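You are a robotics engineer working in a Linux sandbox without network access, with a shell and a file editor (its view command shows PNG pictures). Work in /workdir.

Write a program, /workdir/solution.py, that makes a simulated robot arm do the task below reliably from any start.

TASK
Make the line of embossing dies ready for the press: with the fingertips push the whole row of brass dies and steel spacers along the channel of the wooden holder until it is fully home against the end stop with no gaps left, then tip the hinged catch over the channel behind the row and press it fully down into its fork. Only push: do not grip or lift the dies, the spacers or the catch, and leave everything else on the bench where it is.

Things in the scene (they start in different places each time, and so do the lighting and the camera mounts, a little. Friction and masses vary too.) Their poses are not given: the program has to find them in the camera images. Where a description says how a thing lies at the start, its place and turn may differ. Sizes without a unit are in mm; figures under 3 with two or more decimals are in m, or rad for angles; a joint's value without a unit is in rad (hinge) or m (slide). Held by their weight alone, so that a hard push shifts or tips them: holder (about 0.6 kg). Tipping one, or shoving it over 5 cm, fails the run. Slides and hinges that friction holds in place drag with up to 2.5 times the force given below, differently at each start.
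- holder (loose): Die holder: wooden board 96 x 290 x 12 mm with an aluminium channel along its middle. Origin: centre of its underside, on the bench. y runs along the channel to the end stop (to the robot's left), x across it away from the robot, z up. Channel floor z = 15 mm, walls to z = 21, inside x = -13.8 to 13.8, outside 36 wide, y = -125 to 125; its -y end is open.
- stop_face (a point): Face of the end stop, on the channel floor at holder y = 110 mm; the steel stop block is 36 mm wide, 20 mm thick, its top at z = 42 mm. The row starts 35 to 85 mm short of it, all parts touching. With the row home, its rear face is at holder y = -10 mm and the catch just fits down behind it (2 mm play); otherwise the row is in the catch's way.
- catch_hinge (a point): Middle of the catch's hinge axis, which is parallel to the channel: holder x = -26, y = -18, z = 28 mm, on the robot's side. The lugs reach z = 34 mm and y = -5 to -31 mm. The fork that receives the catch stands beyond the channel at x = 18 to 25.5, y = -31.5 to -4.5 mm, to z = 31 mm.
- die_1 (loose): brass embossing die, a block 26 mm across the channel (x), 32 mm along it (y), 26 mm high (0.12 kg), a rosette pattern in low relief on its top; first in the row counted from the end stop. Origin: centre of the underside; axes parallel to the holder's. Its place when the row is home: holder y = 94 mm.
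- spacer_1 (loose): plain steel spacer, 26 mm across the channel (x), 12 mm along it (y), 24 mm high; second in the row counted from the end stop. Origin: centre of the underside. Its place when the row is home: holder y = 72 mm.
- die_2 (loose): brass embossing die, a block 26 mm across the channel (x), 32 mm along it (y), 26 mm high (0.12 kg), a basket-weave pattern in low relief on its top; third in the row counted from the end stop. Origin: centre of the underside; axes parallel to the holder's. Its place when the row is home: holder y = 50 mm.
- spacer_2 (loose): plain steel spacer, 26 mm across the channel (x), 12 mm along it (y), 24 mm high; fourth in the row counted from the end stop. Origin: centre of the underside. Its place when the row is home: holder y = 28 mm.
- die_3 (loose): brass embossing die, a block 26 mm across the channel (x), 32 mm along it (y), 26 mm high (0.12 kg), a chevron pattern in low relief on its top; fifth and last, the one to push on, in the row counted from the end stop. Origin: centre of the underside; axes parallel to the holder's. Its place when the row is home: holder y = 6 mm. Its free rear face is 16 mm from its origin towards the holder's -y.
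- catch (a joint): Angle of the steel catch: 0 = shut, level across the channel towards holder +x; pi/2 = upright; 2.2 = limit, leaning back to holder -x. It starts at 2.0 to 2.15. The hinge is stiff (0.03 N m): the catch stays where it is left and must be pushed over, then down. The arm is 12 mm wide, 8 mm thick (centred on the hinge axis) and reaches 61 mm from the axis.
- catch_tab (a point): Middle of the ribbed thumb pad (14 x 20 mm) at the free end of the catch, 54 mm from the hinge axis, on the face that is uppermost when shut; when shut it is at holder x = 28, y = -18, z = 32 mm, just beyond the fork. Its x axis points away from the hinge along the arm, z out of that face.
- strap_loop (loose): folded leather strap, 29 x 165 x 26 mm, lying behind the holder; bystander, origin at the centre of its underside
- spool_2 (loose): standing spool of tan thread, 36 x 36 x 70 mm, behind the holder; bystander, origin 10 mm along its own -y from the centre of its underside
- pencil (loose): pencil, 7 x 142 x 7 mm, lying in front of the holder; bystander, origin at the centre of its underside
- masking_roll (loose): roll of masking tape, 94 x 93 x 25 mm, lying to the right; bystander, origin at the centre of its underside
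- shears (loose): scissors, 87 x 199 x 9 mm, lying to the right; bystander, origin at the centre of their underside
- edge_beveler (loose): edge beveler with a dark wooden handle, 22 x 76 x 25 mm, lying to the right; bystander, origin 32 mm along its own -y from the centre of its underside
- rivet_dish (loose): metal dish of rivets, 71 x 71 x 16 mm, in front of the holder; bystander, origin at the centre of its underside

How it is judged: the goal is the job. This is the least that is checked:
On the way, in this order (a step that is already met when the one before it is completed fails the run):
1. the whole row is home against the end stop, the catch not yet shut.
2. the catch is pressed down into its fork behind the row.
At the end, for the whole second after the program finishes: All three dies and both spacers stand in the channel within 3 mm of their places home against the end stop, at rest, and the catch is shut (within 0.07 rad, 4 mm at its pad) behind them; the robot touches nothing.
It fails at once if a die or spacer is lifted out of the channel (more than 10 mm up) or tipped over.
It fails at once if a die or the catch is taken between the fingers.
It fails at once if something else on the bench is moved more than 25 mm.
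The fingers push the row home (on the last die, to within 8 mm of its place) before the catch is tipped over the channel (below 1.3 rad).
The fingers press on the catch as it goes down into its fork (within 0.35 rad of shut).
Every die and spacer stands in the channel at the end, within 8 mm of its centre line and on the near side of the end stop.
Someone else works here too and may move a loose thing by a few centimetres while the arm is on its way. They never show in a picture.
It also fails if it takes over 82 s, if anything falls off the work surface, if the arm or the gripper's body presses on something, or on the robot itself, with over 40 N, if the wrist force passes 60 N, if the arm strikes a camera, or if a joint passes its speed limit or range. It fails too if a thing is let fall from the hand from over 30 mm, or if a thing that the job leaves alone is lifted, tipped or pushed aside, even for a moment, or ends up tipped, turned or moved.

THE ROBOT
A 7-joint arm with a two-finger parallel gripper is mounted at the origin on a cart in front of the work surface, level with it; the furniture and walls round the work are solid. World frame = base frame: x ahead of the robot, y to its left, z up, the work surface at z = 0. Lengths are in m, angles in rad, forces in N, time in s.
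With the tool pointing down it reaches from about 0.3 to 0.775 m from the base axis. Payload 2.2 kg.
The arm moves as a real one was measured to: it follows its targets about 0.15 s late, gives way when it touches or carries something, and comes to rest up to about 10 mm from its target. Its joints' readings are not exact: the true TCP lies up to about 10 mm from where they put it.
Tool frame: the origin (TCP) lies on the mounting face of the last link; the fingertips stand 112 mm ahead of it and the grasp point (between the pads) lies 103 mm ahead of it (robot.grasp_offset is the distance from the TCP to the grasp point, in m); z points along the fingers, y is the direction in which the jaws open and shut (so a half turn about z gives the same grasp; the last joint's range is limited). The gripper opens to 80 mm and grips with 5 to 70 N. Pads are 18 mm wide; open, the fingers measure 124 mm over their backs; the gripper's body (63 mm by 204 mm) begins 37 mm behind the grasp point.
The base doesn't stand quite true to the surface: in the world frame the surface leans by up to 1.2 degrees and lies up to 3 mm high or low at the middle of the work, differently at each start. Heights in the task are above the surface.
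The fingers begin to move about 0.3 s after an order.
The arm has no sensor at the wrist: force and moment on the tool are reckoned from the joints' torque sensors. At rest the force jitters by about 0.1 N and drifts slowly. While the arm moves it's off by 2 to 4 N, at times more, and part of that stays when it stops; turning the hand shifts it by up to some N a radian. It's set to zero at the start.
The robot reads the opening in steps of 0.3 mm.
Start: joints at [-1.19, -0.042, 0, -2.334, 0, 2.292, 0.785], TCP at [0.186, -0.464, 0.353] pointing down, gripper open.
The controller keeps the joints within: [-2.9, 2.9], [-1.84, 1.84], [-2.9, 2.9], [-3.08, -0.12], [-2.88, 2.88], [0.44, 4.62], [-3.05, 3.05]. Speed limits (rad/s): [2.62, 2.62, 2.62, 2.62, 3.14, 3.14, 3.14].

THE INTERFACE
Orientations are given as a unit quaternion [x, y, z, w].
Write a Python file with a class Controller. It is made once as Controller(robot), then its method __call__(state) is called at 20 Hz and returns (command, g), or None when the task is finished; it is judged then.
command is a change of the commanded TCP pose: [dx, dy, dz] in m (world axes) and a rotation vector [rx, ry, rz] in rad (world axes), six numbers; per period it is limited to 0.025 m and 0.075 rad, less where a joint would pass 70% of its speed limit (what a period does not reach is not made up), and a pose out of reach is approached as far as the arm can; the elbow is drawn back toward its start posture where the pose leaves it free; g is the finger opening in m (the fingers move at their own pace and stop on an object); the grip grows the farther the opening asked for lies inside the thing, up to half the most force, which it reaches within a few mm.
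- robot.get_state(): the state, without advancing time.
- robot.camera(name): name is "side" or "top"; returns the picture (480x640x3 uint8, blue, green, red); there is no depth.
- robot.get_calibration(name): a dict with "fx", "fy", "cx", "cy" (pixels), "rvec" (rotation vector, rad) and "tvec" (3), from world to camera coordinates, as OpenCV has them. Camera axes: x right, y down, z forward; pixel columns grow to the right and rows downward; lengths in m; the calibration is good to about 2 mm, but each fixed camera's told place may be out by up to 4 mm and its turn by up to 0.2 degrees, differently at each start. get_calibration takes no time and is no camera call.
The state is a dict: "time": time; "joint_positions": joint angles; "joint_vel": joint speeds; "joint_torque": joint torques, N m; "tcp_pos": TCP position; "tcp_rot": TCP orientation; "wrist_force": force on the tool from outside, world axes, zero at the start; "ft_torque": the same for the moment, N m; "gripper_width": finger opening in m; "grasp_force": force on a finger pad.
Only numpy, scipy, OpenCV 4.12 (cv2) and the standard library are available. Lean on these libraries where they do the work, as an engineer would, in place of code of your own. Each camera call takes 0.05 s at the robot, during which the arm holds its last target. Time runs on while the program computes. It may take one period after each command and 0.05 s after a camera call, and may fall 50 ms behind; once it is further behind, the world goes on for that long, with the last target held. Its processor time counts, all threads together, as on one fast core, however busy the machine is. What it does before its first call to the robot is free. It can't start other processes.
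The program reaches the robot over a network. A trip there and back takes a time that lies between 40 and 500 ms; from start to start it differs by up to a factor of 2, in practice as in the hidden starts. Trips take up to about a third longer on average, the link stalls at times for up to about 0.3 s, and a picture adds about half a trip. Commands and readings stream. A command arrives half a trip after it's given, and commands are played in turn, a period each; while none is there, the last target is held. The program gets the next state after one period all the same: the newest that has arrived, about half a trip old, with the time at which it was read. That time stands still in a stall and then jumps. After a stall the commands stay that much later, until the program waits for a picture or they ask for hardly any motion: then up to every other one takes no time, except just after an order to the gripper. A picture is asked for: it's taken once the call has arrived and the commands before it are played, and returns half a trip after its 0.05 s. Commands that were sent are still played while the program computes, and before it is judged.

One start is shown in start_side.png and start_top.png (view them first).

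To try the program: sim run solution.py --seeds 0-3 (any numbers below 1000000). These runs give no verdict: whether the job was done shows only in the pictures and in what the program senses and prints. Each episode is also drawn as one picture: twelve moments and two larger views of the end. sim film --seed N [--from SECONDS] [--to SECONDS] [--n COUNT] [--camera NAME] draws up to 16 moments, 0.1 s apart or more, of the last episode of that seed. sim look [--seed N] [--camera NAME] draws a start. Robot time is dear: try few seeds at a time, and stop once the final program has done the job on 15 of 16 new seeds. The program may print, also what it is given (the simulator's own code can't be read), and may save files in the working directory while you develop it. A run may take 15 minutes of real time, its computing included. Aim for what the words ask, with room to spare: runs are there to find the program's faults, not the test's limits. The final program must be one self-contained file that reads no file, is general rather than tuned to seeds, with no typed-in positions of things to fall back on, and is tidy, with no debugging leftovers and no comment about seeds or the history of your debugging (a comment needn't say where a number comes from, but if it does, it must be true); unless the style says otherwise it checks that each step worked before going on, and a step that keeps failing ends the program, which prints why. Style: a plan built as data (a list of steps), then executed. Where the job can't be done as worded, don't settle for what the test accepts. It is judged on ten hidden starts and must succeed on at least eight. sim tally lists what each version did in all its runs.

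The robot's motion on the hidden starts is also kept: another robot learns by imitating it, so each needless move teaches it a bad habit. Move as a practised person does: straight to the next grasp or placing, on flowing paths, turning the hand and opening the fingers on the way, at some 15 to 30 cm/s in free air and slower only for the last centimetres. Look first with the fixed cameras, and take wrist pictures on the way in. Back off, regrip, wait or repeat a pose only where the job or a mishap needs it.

View /workdir/start_side.png

View /workdir/start_top.png

```bash
cd /workdir; ls -la; sim --help; sim run --help; sim look --help; sim film --help; python3 -V; nproc
```

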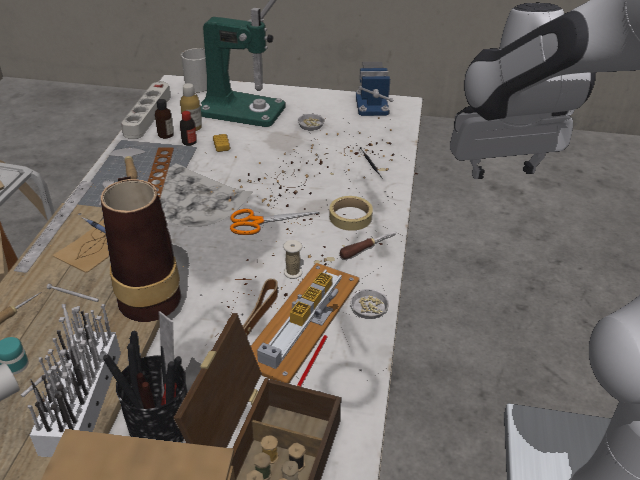

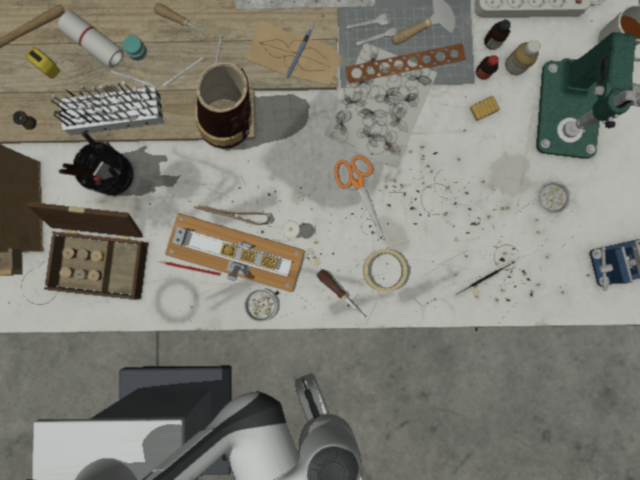

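```text
total 784
drwxr-xr-x  3 agent agent   4096 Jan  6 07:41 .
drwxr-xr-x 23 root  root    4096 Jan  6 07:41 ..
drwxr-xr-x  2 agent agent   4096 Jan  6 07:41 pics
-rw-r--r--  1 agent agent 429125 Jan  1  1970 start_side.png
-rw-r--r--  1 agent agent 358686 Jan  1  1970 start_top.png
usage: sim [-h] {run,look,film,tally} ...

positional arguments:
  {run,look,film,tally}

options:
  -h, --help            show this help message and exit
usage: sim run [-h] [--seeds SEEDS] [--film] program

positional arguments:
  program

options:
  -h, --help     show this help message and exit
  --seeds SEEDS
  --film
usage: sim look [-h] [--seed SEED] [--camera CAMERA]

options:
  -h, --help       show this help message and exit
  --seed SEED
  --camera CAMERA
usage: sim film [-h] [--seed SEED] [--from START] [--to STOP] [--n N]
                [--camera CAMERA]

options:
  -h, --help       show this help message and exit
  --seed SEED
  --from START
  --to STOP
  --n N
  --camera CAMERA
Python 3.13.15
4
```

```bash
cd /workdir; mkdir -p d; cat > grab.py <<'E'
import numpy as np, cv2, pickle, os, time
class Controller:
    def __init__(s, robot):
        s.r=robot
    def __call__(s, st):
        r=s.r
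        print(st, r.grasp_offset, [a for a in dir(r) if not a.startswith('_')])
        d={}
        for n in ('top','side'):
            d[n]=r.camera(n); d[n+'_c']=r.get_calibration(n); print(n,d[n+'_c'], r.get_state()['time'])
        d['top2']=r.camera('top')
        i=0
        while os.path.exists(f'/workdir/d/g{i}.pkl'): i+=1
        pickle.dump(d,open(f'/workdir/d/g{i}.pkl','wb'))
        return None
E
sim run grab.py --seeds 0-1; ls d pics; sim tally
```

```bash
cd /workdir; python3 -c "
import cv2
a=cv2.imread('start_top.png')[190:330,140:330];b=cv2.imread('start_side.png')[250:390,220:410]
import numpy as np
cv2.imwrite('z.png',np.vstack([cv2.resize(x,None,fx=6,fy=6,interpolation=cv2.INTER_CUBIC) for x in (a,b)]))"; python3 -c "import matplotlib"; pip list 2>/dev/null
```

View /workdir/z.png

```text
seed 0: ran (2.4 s)
  peaks (forces smoothed over 0.04 s; joint_speed as a share of its limit): {'wrist_N': 0.08, 'joint_speed': 0.0}
  printed:
    {'time': 0.0, 'joint_positions': array([-1.19010096e+00, -4.24294444e-02,  1.76695766e-04, -2.33693889e+00,
           -3.36650551e-08,  2.29224405e+00,  7.85402080e-01]), 'joint_vel': array([-0.00285791, -0.0016281 , -0.00246877, -0.00023442,  0.00126855,
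            0.00393641,  0.00054345]), 'joint_torque': array([ -0.1362071 , -26.8050001 ,  -0.15002198,  21.32590647,
             0.47077044,   2.44060259,   0.05118521]), 'tcp_pos': array([ 0.18555284, -0.46339043,  0.35256354]), 'tcp_rot': array([ 8.28167731e-01, -5.60479194e-01, -9.40174716e-04, -6.31735046e-04]), 'wrist_force': array([0., 0., 0.]), 'ft_torque': array([-0.00344214, -0.0022265 , -0.00517752]), 'grasp_force': 0.0, 'gripper_width': 0.08045999999999999} 0.1034 ['PlanningError', 'camera', 'get_calibration', 'get_state', 'grasp_offset']
    top {'fx': 639.0096189239624, 'fy': 639.0096189239624, 'cx': 310.35790732612895, 'cy': 231.4422904926502, 'rvec': array([ 2.18516226, -2.17693149,  0.06635566]), 'tvec': array([-0.42816141,  0.54575822,  1.3569099 ])} 0.2583
    side {'fx': 690.2398606025257, 'fy': 690.2398606025257, 'cx': 306.28511047088, 'cy': 233.54697134746934, 'rvec': array([ 0.21402358, -2.74183903,  1.33889961]), 'tvec': array([0.44515436, 0.38556049, 0.95200486])} 0.6417
seed 1: ran (2.75 s)
  peaks (forces smoothed over 0.04 s; joint_speed as a share of its limit): {'wrist_N': 0.05, 'joint_speed': 0.0}
  printed:
    {'time': 0.0, 'joint_positions': array([-1.19009980e+00, -4.24316395e-02,  1.00283662e-04, -2.33694379e+00,
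            4.08192457e-07,  2.29225016e+00,  7.85399405e-01]), 'joint_vel': array([-0.00249897,  0.00045639,  0.00305297,  0.00330754,  0.00185469,
            0.00183104,  0.00121988]), 'joint_torque': array([  0.41473545, -26.90188583,   0.42308272,  21.28885671,
             0.47843266,   2.43733964,   0.04968659]), 'tcp_pos': array([ 0.18551763, -0.46340361,  0.35256306]), 'tcp_rot': array([ 8.28147330e-01, -5.60509340e-01, -9.37739986e-04, -6.32297257e-04]), 'wrist_force': array([0., 0., 0.]), 'ft_torque': array([ 0.00510923, -0.01168967,  0.00345851]), 'grasp_force': 0.0, 'gripper_width': 0.08045999999999999} 0.1034 ['PlanningError', 'camera', 'get_calibration', 'get_state', 'grasp_offset']
    top {'fx': 639.0096189239624, 'fy': 639.0096189239624, 'cx': 310.35790732612895, 'cy': 231.4422904926502, 'rvec': array([ 2.18968822, -2.23196514,  0.04210871]), 'tvec': array([-0.43621405,  0.524201  ,  1.36466538])} 0.325
    side {'fx': 690.2398606025257, 'fy': 690.2398606025257, 'cx': 306.28511047088, 'cy': 233.54697134746934, 'rvec': array([ 0.20881044, -2.77088598,  1.34498965]), 'tvec': array([0.45005175, 0.38410399, 0.98163228])} 0.8417
2 run
d:
g0.pkl
g1.pkl

pics:
version 1, grab.py: 2 runs, on seeds 0-1; peak wrist force 0 N, highest fall 0 mm, largest shift of a thing to be left alone 0 mm
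The program as it stands hasn't run.
```

```text
Traceback (most recent call last):
  File "<string>", line 1, in <module>
    import matplotlib
ModuleNotFoundError: No module named 'matplotlib'
```

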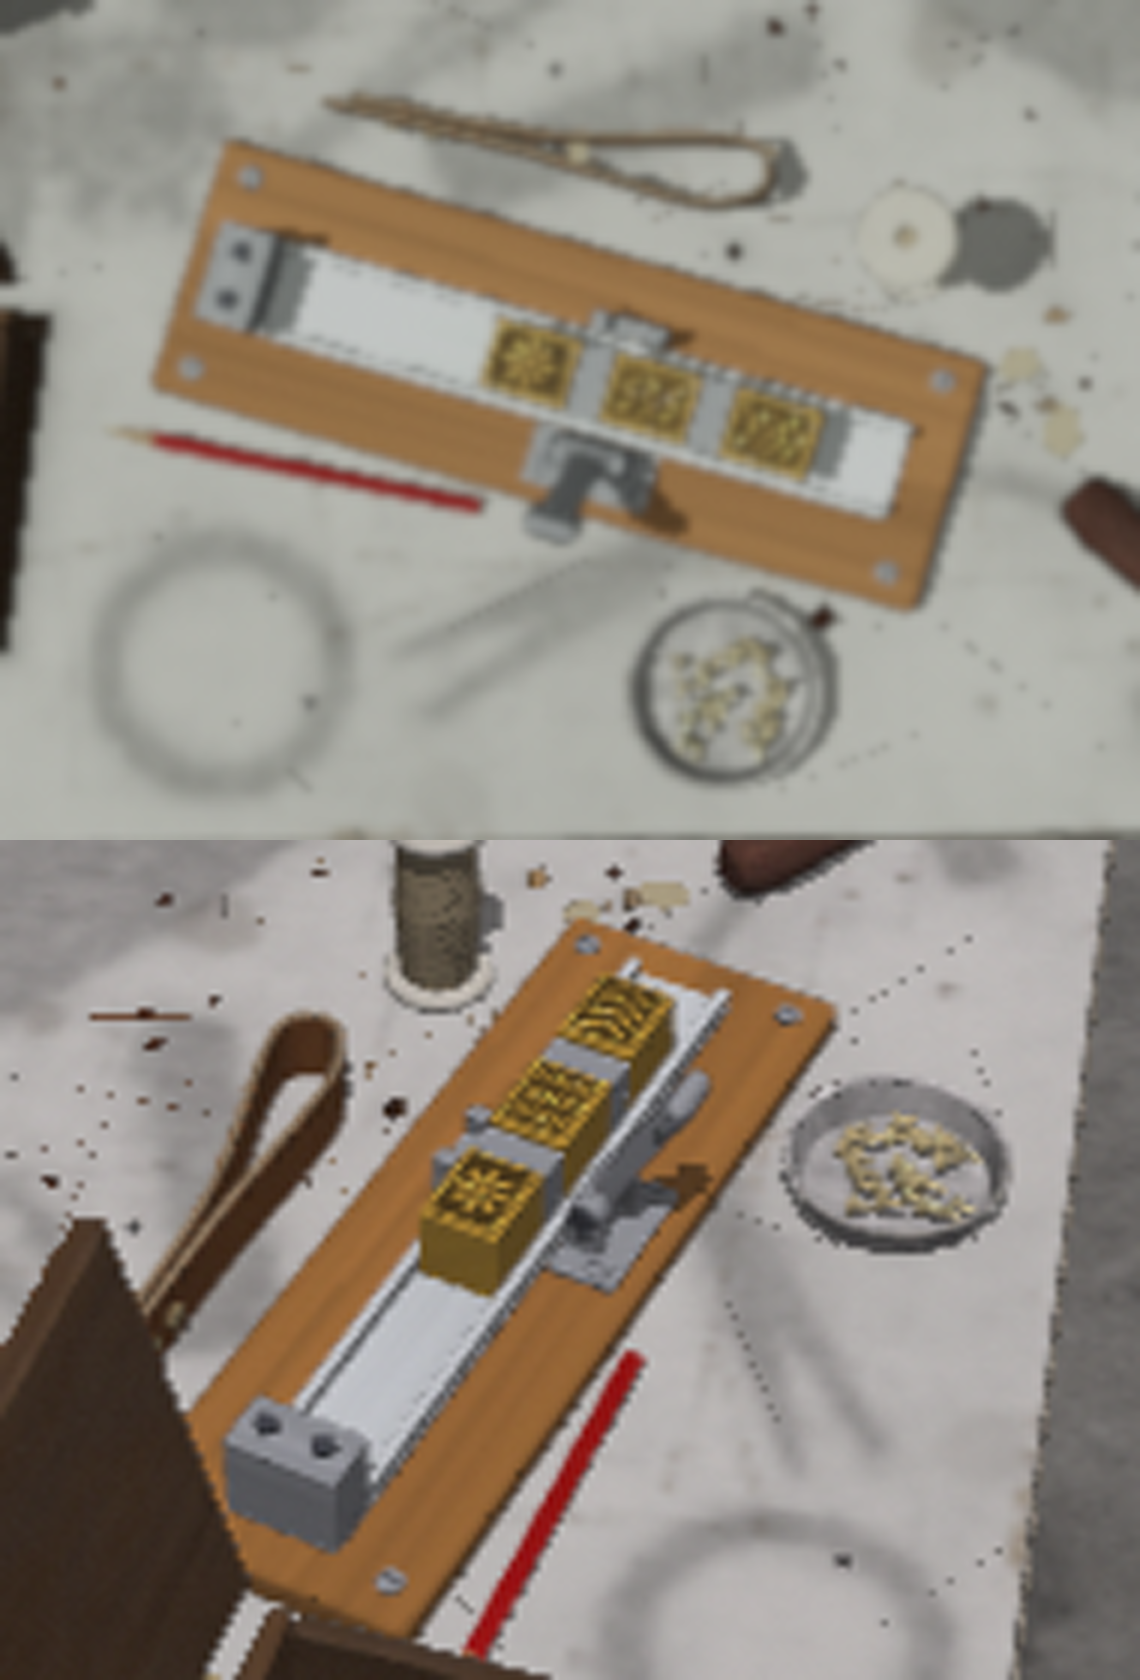

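```bash
cd /workdir; for s in 2 3 4 5 6 7 8 9; do sim look --seed $s --camera top;  sim look --seed $s --camera side; done; ls pics; file pics/* | head -3
```

```text
picture: /workdir/pics/look_1.png
picture: /workdir/pics/look_2.png
picture: /workdir/pics/look_3.png
picture: /workdir/pics/look_4.png
picture: /workdir/pics/look_5.png
picture: /workdir/pics/look_6.png
picture: /workdir/pics/look_7.png
picture: /workdir/pics/look_8.png
picture: /workdir/pics/look_9.png
picture: /workdir/pics/look_10.png
picture: /workdir/pics/look_11.png
picture: /workdir/pics/look_12.png
picture: /workdir/pics/look_13.png
picture: /workdir/pics/look_14.png
picture: /workdir/pics/look_15.png
picture: /workdir/pics/look_16.png
look_1.png
look_10.png
look_11.png
look_12.png
look_13.png
look_14.png
look_15.png
look_16.png
look_2.png
look_3.png
look_4.png
look_5.png
look_6.png
look_7.png
look_8.png
look_9.png
bash: file: command not found
```

```bash
cd /workdir; python3 -c "
import cv2,numpy as np
I=[cv2.imread(f'pics/look_{i}.png') for i in range(1,17)]
print(I[0].shape)
T=[x[100:380,20:420] for x in I[0::2]];S=[x[180:460,120:520] for x in I[1::2]]
cv2.imwrite('z.png',np.vstack([np.hstack(T[:4]),np.hstack(S[:4]),np.hstack(T[4:]),np.hstack(S[4:])]))"
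```

View /workdir/z.png

```text
(480, 640, 3)
```

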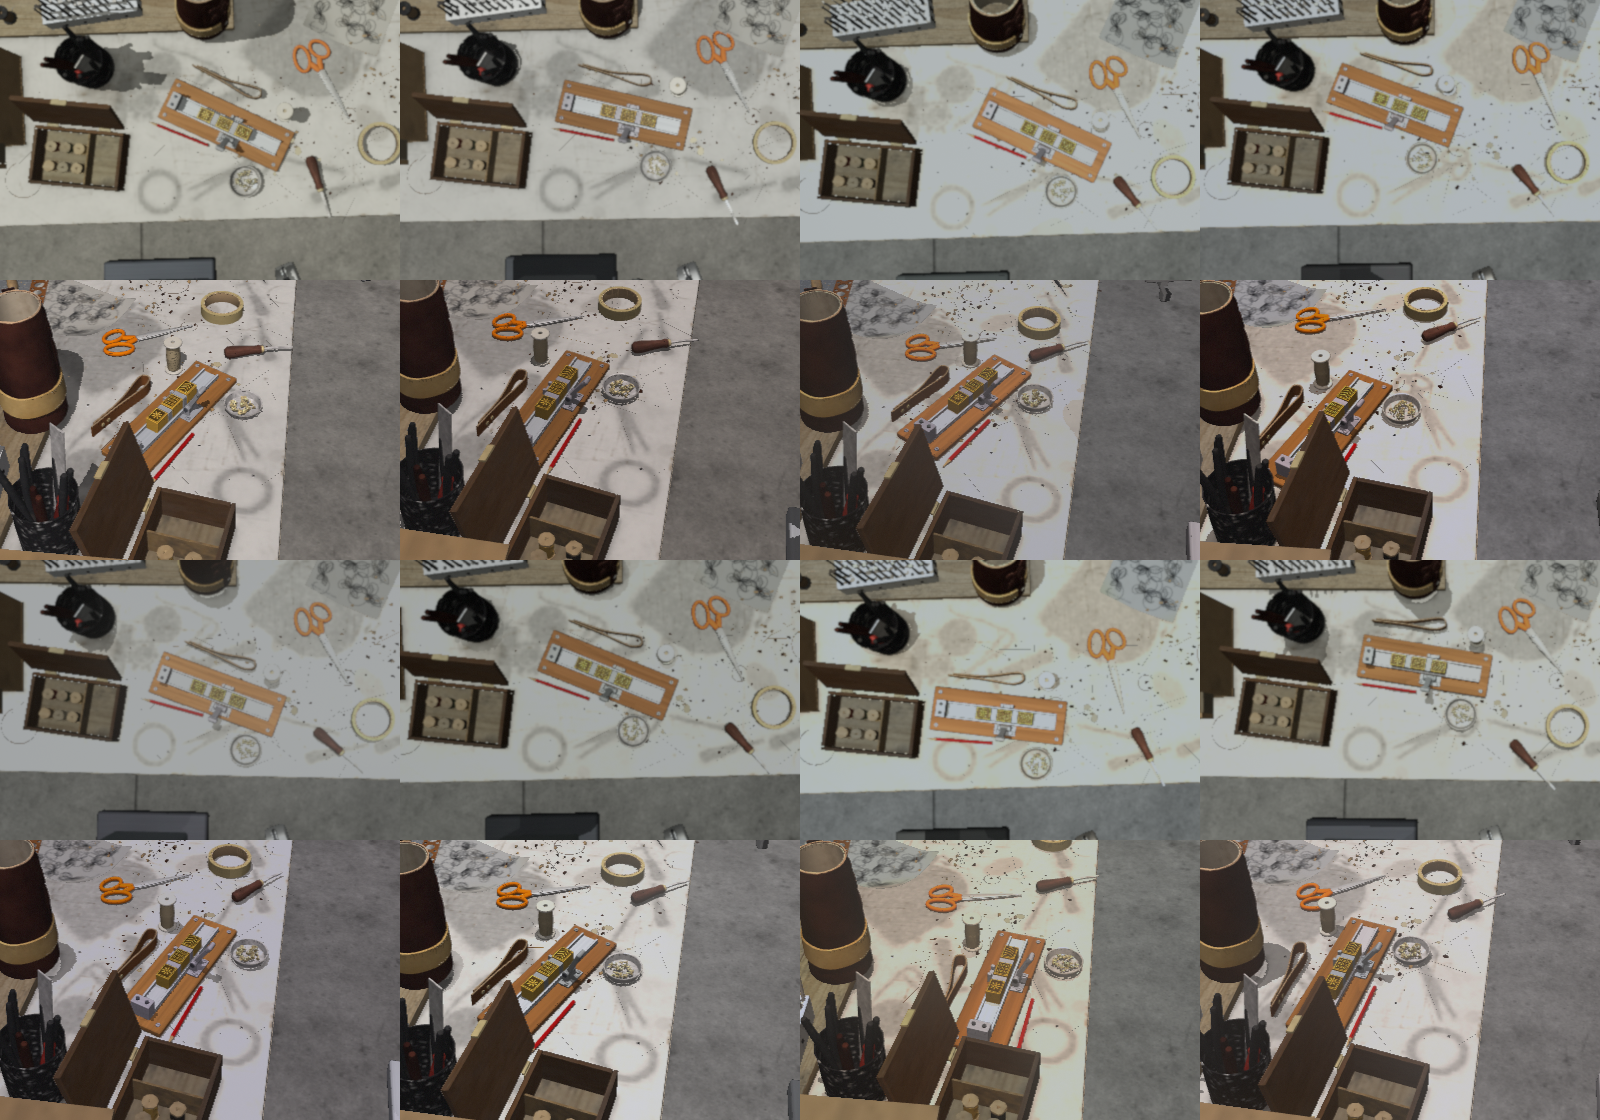

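```bash
cd /workdir; cat > probe.py <<'E'
import numpy as np, cv2, pickle, os
from scipy.spatial.transform import Rotation as Rot, Slerp
def proj(c,P):
    Q=P@Rot.from_rotvec(c['rvec']).as_matrix().T+c['tvec']
    return np.stack([c['fx']*Q[...,0]/Q[...,2]+c['cx'],c['fy']*Q[...,1]/Q[...,2]+c['cy']],-1)
def coarse(im,c):
    s=.003; xs=np.arange(.25,.85,s); ys=np.arange(-.7,.2,s)
    X,Y=np.meshgrid(xs,ys,indexing='ij')
    uv=proj(c,np.stack([X,Y,0*X+.012],-1)).astype(np.float32)
    h=cv2.cvtColor(im,cv2.COLOR_BGR2HSV)
    m=cv2.inRange(h,(7,85,70),(19,200,255)).astype(np.float32)/255
    m=cv2.remap(m,uv[...,0],uv[...,1],cv2.INTER_LINEAR)
    g=np.arange(-55,56)*s; A,B=np.meshgrid(g,g,indexing='ij'); best=(-1e9,)
    for a in np.radians(np.arange(-60,61,2)):
        x=abs(A*np.cos(a)+B*np.sin(a)); y=abs(-A*np.sin(a)+B*np.cos(a))
        T=np.where((x<.048)&(y<.145),np.where((x<.018)&(y<.125),-.5,1.),np.where((x<.06)&(y<.157),-1.,0)).astype(np.float32)
        r=cv2.matchTemplate(m,T,cv2.TM_CCORR)/(T>0).sum()
        i=np.unravel_index(r.argmax(),r.shape)
        if r[i]>best[0]: best=(r[i],xs[i[0]+55],ys[i[1]+55],a)
    return best
class Controller:
    def __init__(s,r): s.r=r; s.g=s.run(); s.log=[]; s.shots=[]
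    def __call__(s,st):
        s.st=st
        c=next(s.g,None)
        if c is not None: s.log.append((st,s.p.copy(),s.R.as_quat()))
        return c
    def shot(s):
        d={n:s.r.camera(n) for n in('top','side')}; d['st']=s.r.get_state(); d['cmd']=s.p.copy(); s.shots.append(d); return d
    def move(s,p,R,T,g=0):
        p0=s.p.copy(); sl=Slerp([0,1],Rot.concatenate([s.R,R])); n=int(T*20)
        for k in range(1,n+1):
            u=k/n; u=u**3*(10-15*u+6*u*u); q=p0+(p-p0)*u; Q=sl(u)
            c=np.r_[q-s.p,(Q*s.R.inv()).as_rotvec()]; s.p,s.R=q,Q
            yield c,g
        for k in range(12): yield np.zeros(6),g
    def run(s):
        s.p=s.st['tcp_pos'].copy(); s.R=Rot.from_quat(s.st['tcp_rot'])
        cal={n:s.r.get_calibration(n) for n in('top','side')}
        d=s.shot(); b=coarse(d['top'],cal['top']); print(b)
        H=Rot.from_euler('z',b[3]); o=np.array([b[1],b[2],0])
        R=H*Rot.from_euler('x',np.pi)
        for tip,dy,T in [((0,-.11,.08),0,2.2),((0,-.11,.06),0,.6),((0,-.11,.07),-.7,1),((0,-.11,.07),-1.4,1),((-.085,-.11,.08),0,1.6),((-.085,-.018,.115),0,1),((.03,-.018,.115),0,1)]:
            yield from s.move(o+H.apply(tip)+[0,0,.112+(.03 if dy else 0)],Rot.from_euler('z',dy)*R,T)
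            d=s.shot(); print(np.round((d['st']['tcp_pos']-s.p)*1e3,1),np.round(np.degrees((Rot.from_quat(d['st']['tcp_rot'])*s.R.inv()).as_rotvec()),2),d['st']['wrist_force'].round(1),d['st']['time'])
        i=0
        while os.path.exists(f'/workdir/d/p{i}.pkl'): i+=1
        pickle.dump(dict(cal=cal,shots=s.shots,log=s.log,b=b),open(f'/workdir/d/p{i}.pkl','wb'))
E
python3 -c "
from probe import *
for i in (0,1):
    d=pickle.load(open(f'd/g{i}.pkl','rb')); print(coarse(d['top'],d['top_c']))
    for n in('top','side'): c=d[n+'_c']; print(n,-Rot.from_rotvec(c['rvec']).inv().apply(c['tvec']))
    print(np.std(d['top'].astype(float)-d['top2']))
for i in range(1,17,2): print(coarse(cv2.imread(f'pics/look_{i}.png'),d['top_c']))
"; sim run probe.py --seeds 0
```

```text
(np.float64(0.7601323031922846), np.float64(0.5170000000000002), np.float64(-0.3939999999999997), np.float64(-0.4886921905584123))
top [ 0.45087613 -0.43929401  1.38784372]
side [0.34479628 0.57784758 0.89461737]
0.6086983242987194
(np.float64(0.7736214782307554), np.float64(0.5260000000000002), np.float64(-0.3039999999999996), np.float64(-0.06981317007977318))
top [ 0.47554297 -0.43377636  1.3831406 ]
side [0.37699591 0.59393366 0.90487639]
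0.6347730079912149
(np.float64(0.7599474442872964), np.float64(0.5350000000000003), np.float64(-0.3039999999999996), np.float64(-0.4537856055185257))
(np.float64(0.7286837617707344), np.float64(0.5560000000000003), np.float64(-0.3009999999999996), np.float64(-0.24434609527920614))
(np.float64(0.77809645846429), np.float64(0.5110000000000002), np.float64(-0.34299999999999964), np.float64(-0.4537856055185257))
(np.float64(0.7297548483346254), np.float64(0.5800000000000003), np.float64(-0.23799999999999955), np.float64(-0.3839724354387525))
(np.float64(0.7195002432087906), np.float64(0.5140000000000002), np.float64(-0.2859999999999996), np.float64(-0.3839724354387525))
(np.float64(0.764420285051685), np.float64(0.5560000000000003), np.float64(-0.26799999999999957), np.float64(-0.4188790204786391))
(np.float64(0.7542880840720511), np.float64(0.4690000000000002), np.float64(-0.24699999999999955), np.float64(-0.13962634015954636))
(np.float64(0.7316225413712464), np.float64(0.5770000000000003), np.float64(-0.3009999999999996), np.float64(-0.17453292519943295))
seed 0: ran (19.96 s, 0.06 s of it while the program computed)
  peaks (forces smoothed over 0.04 s; joint_speed as a share of its limit): {'wrist_N': 1.15, 'joint_speed': 0.45}
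  printed:
    (np.float64(0.7601323031922846), np.float64(0.5170000000000002), np.float64(-0.3939999999999997), np.float64(-0.4886921905584123))
    [-2.5  3.1  1.1] [-0.64 -0.69 -0.62] [-4.4  0.7 -0.6] 4.2667
    [-2.7  3.4  1.9] [ 0.1   0.44 -0.49] [-4.2 -0.3 -0.4] 6.2083
    [ 2.1 -2.  -3.4] [-0.75 -0.33  0.87] [ 1.   1.3 -1.8] 8.5167
    [ 2.  -1.  -2.4] [-0.63 -0.17  0.66] [ 2.2 -1.8  0.3] 10.9
    [ 3.3 -2.2 -3.8] [ 1.02  0.66 -2.52] [-2.8 -1.2 -0.2] 13.7667
    [ 2.4 -2.3 -3.9] [ 0.03  0.34 -1.17] [-3.2 -0.5 -1. ] 16.1667
    [-3.3  1.9  0.5] [-0.71 -0.66 -1.05] [-5.1  0.2 -1.9] 18.5583
seed 0 drawn, picture: /workdir/pics/film_3_0.png
1 run
```

```bash
cd /workdir; cat > v.py <<'E'
from probe import *
d=pickle.load(open('d/p0.pkl','rb'))
rows=[]
for n in('top','side'):
    L=[]
    for s in d['shots']:
        u,v=proj(d['cal'][n],np.array([d['b'][1]-.02,d['b'][2]-.05,.08])).astype(int)
        L.append(cv2.resize(s[n][max(0,v-110):max(0,v-110)+220,u-110:u+110],None,fx=2.2,fy=2.2,interpolation=cv2.INTER_CUBIC))
    rows+=[np.hstack(L[:4]),np.hstack(L[4:])]
cv2.imwrite('z.png',np.vstack([rows[i] for i in(0,2,1,3)]))
print(np.round([[l[0]['time'],*(l[0]['tcp_pos']*1e3),*(l[1]*1e3),*l[0]['wrist_force'],l[0]['gripper_width']*1e3] for l in d['log'][:80:2]],1))
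E
python3 -c "
import numpy as np; np.set_printoptions(suppress=True,linewidth=150); exec(open('v.py').read())"
```

View /workdir/z.png

```text
[[   0.   185.6 -463.4  352.6  185.6 -463.4  352.5    0.     0.     0.    80.5]
 [   0.8  185.6 -463.4  352.6  186.4 -463.5  352.1   -0.1   -0.1   -0.1   80.5]
 [   0.9  185.6 -463.4  352.6  189.  -463.7  350.6    0.1   -0.3   -0.    80.5]
 [   1.   185.6 -463.4  352.6  194.3 -464.3  347.5    0.1   -0.1   -0.    80.5]
 [   1.1  185.6 -463.4  352.6  202.8 -465.1  342.7   -0.    -0.2   -0.1   80.5]
 [   1.2  185.9 -463.3  352.6  214.5 -466.3  335.9    0.1   -0.2   -0.    80.5]
 [   1.3  187.4 -462.7  352.3  229.5 -467.7  327.3   -1.2   -0.8    1.2   75.1]
 [   1.4  191.4 -461.1  350.3  247.5 -469.5  317.    -1.6    1.    -0.6   65.6]
 [   1.5  197.2 -459.4  346.9  267.9 -471.5  305.3   -2.3   -0.    -0.3   57.2]
 [   1.6  209.  -458.4  340.8  290.1 -473.8  292.6   -2.1    1.4    0.3   46.5]
 [   1.7  219.5 -458.4  335.3  313.5 -476.1  279.1   -2.6    2.3   -0.8   39. ]
 [   1.8  243.8 -459.7  321.7  337.4 -478.4  265.4   -1.9   -0.3    0.3   24.7]
 [   1.9  255.3 -460.5  315.1  360.8 -480.8  252.    -2.9    1.7   -0.9   19.1]
 [   2.   276.5 -462.   303.   383.1 -483.   239.2   -2.2    1.6   -0.2    8.9]
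 [   2.1  304.9 -464.4  286.8  403.5 -485.   227.5   -3.3    1.1   -1.     0.9]
 [   2.2  330.3 -466.9  271.4  421.4 -486.8  217.2   -4.1    1.8   -0.4    0.6]
 [   2.3  341.7 -468.8  263.9  436.4 -488.3  208.6   -5.4    0.7    0.2    0.6]
 [   2.4  363.4 -471.8  251.9  448.2 -489.4  201.9   -4.4    0.3   -0.4    0.6]
 [   2.5  388.2 -473.4  238.9  456.6 -490.3  197.    -3.4   -0.7   -0.2    0.6]
 [   2.6  404.9 -474.7  229.   461.9 -490.8  194.    -3.3    1.1   -0.7    0.6]
 [   2.7  424.8 -477.3  216.2  464.6 -491.   192.5   -3.5   -0.    -1.4    0.6]
 [   2.8  433.  -478.9  210.8  465.3 -491.1  192.    -3.6    0.8   -0.8    0.6]
 [   2.9  446.3 -481.7  202.3  465.4 -491.1  192.    -3.2    0.2   -0.5    0.6]
 [   3.   453.8 -483.5  197.9  465.4 -491.1  192.    -3.4    1.2   -0.7    0.6]
 [   3.1  459.9 -485.2  194.5  465.4 -491.1  192.    -3.1    0.6   -1.1    0.6]
 [   3.2  462.3 -486.4  193.3  465.4 -491.1  192.    -3.5   -0.6   -0.8    0.6]
 [   3.2  462.7 -486.9  193.1  465.4 -491.1  192.    -3.6   -0.4    0.     0.6]
 [   3.4  462.5 -487.9  193.4  465.4 -491.1  192.    -4.4    0.    -0.2    0.6]
 [   3.5  462.5 -488.   193.4  465.4 -491.1  191.9   -5.     0.6   -0.     0.6]
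 [   4.4  462.8 -488.   193.1  465.4 -491.1  189.9   -4.4    0.6   -0.7    0.6]
 [   4.5  462.8 -488.   193.1  465.4 -491.1  185.1   -4.4    0.7   -0.7    0.6]
 [   4.6  462.8 -488.   193.1  465.4 -491.1  178.9   -4.4    0.7   -0.7    0.6]
 [   4.7  462.8 -488.   193.1  465.4 -491.1  174.1   -4.6    0.7   -1.     0.6]
 [   4.8  462.6 -488.   192.5  465.4 -491.1  172.1   -4.2    0.1   -0.3    0.6]
 [   4.8  462.4 -487.9  191.2  465.4 -491.1  172.    -3.8    0.1    0.1    0.6]
 [   5.   461.4 -486.7  183.3  465.4 -491.1  172.    -4.1   -1.    -0.1    0.6]
 [   5.1  461.1 -486.3  177.7  465.4 -491.1  172.    -3.5   -1.2    0.6    0.6]
 [   5.2  461.4 -486.6  173.6  465.4 -491.1  172.    -5.2   -1.2    0.7    0.6]
 [   5.3  461.9 -487.2  173.2  465.4 -491.1  172.    -4.6   -1.     0.6    0.6]
 [   5.4  462.4 -487.7  173.8  465.4 -491.1  172.    -4.6    0.2    0.2    0.6]]
```

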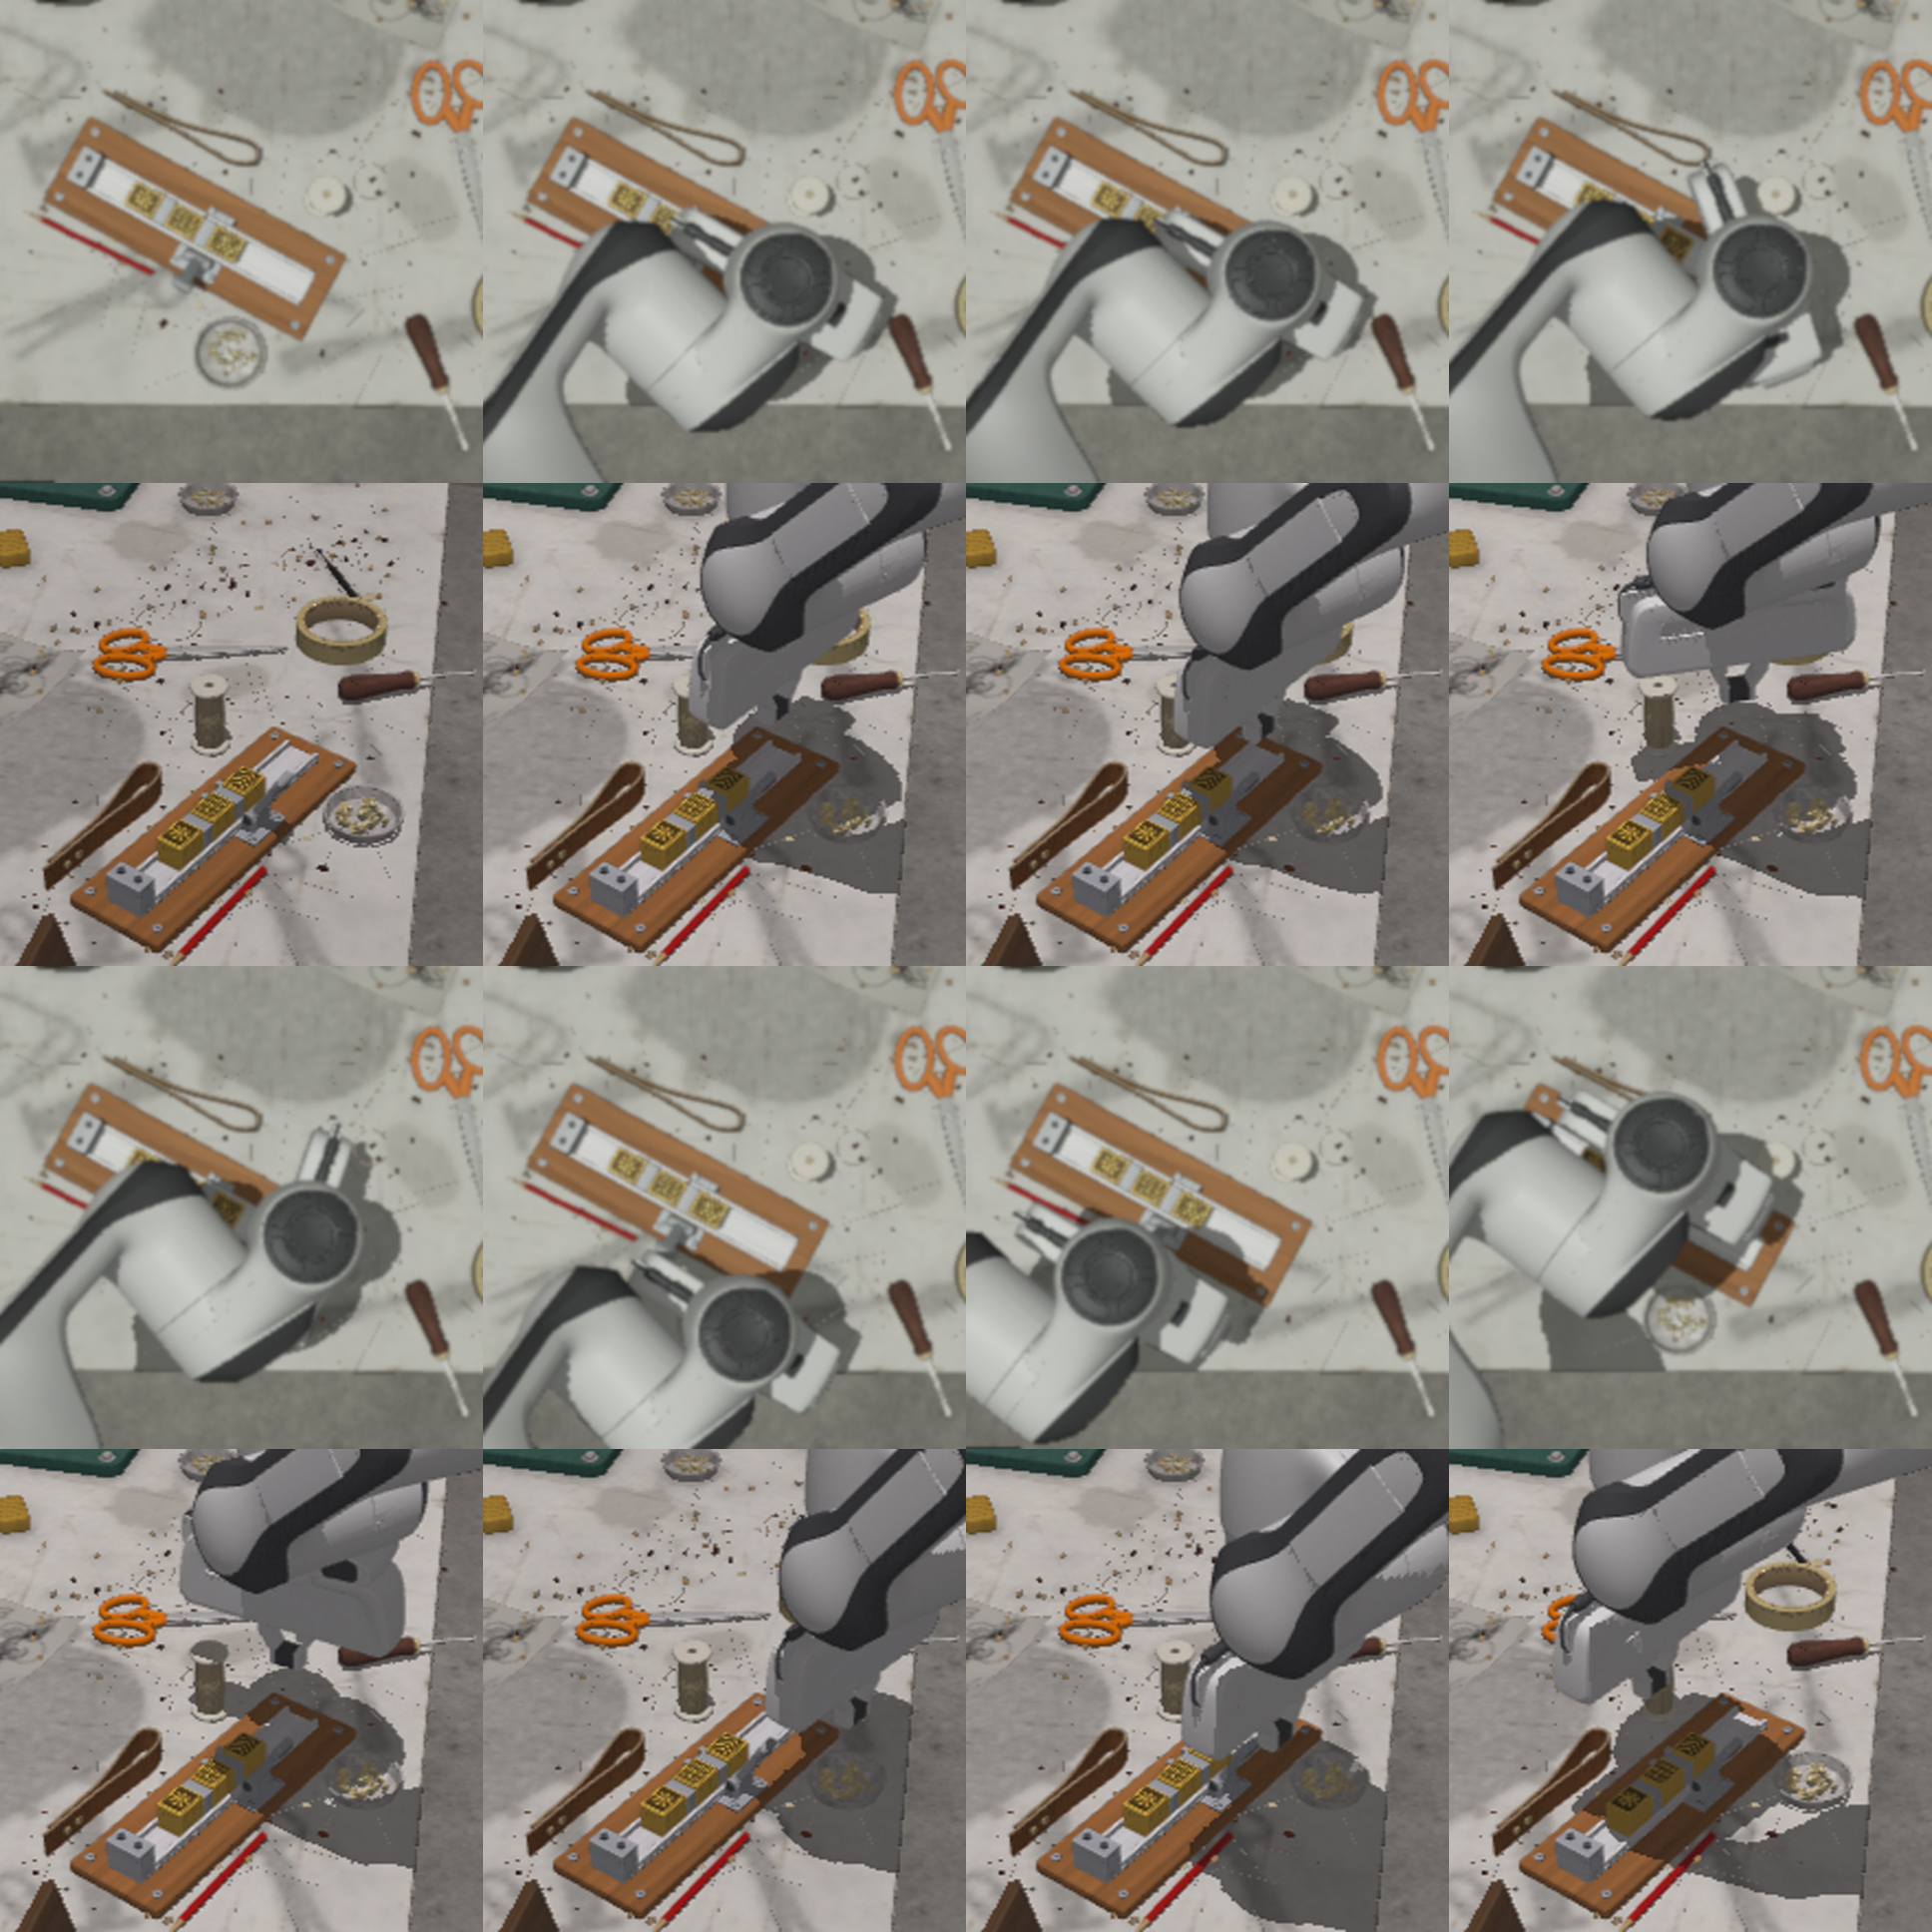

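```bash
cd /workdir; cat > v.py <<'E'
from probe import *
d=pickle.load(open('d/p0.pkl','rb'))
def rect(im,c,o,a,b,r,n=400):
    g=np.linspace(-r,r,n); P=o+g[None,:,None]*a+g[:,None,None]*b
    uv=proj(c,P).astype(np.float32); z=cv2.remap(im,uv[...,0],uv[...,1],cv2.INTER_CUBIC)
    z=cv2.convertScaleAbs(z,alpha=1.6)
    for k in np.arange(-r,r+1e-9,.01):
        i=int((k+r)/2/r*(n-1)); cv2.line(z,(i,0),(i,8),(0,0,255)); cv2.line(z,(0,i),(8,i),(0,0,255))
    cv2.drawMarker(z,(n//2,n//2),(0,255,0),markerSize=10); return z
A=[];B=[];C=[]
for k in (0,1,3,4):
    s=d['shots'][k]; R=Rot.from_quat(s['st']['tcp_rot']).as_matrix(); p=s['st']['tcp_pos']
    c=d['cal']['side']; cam=-Rot.from_rotvec(c['rvec']).inv().apply(c['tvec'])
    sg=np.sign((cam-p)@R[:,0])
    A.append(rect(s['side'],c,p+R@[sg*.009,0,.103],R[:,1],R[:,2],.05))
    u,v=proj(c,p+R@[0,0,.103]).astype(int)
    C.append(cv2.convertScaleAbs(cv2.resize(s['side'][v-25:v+25,u-25:u+25],None,fx=8,fy=8,interpolation=cv2.INTER_NEAREST),alpha=1.6))
for k in (1,3,5,7):
    s=d['shots'][k]; R=Rot.from_quat(s['st']['tcp_rot']).as_matrix(); p=s['st']['tcp_pos']
    B.append(rect(s['top'],d['cal']['top'],p+R@[0,0,-.187],R[:,1],R[:,0],.07))
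cv2.imwrite('z.png',np.vstack([np.hstack(A),np.hstack(C),np.hstack(B)]))
E
python3 v.py
```

View /workdir/z.png

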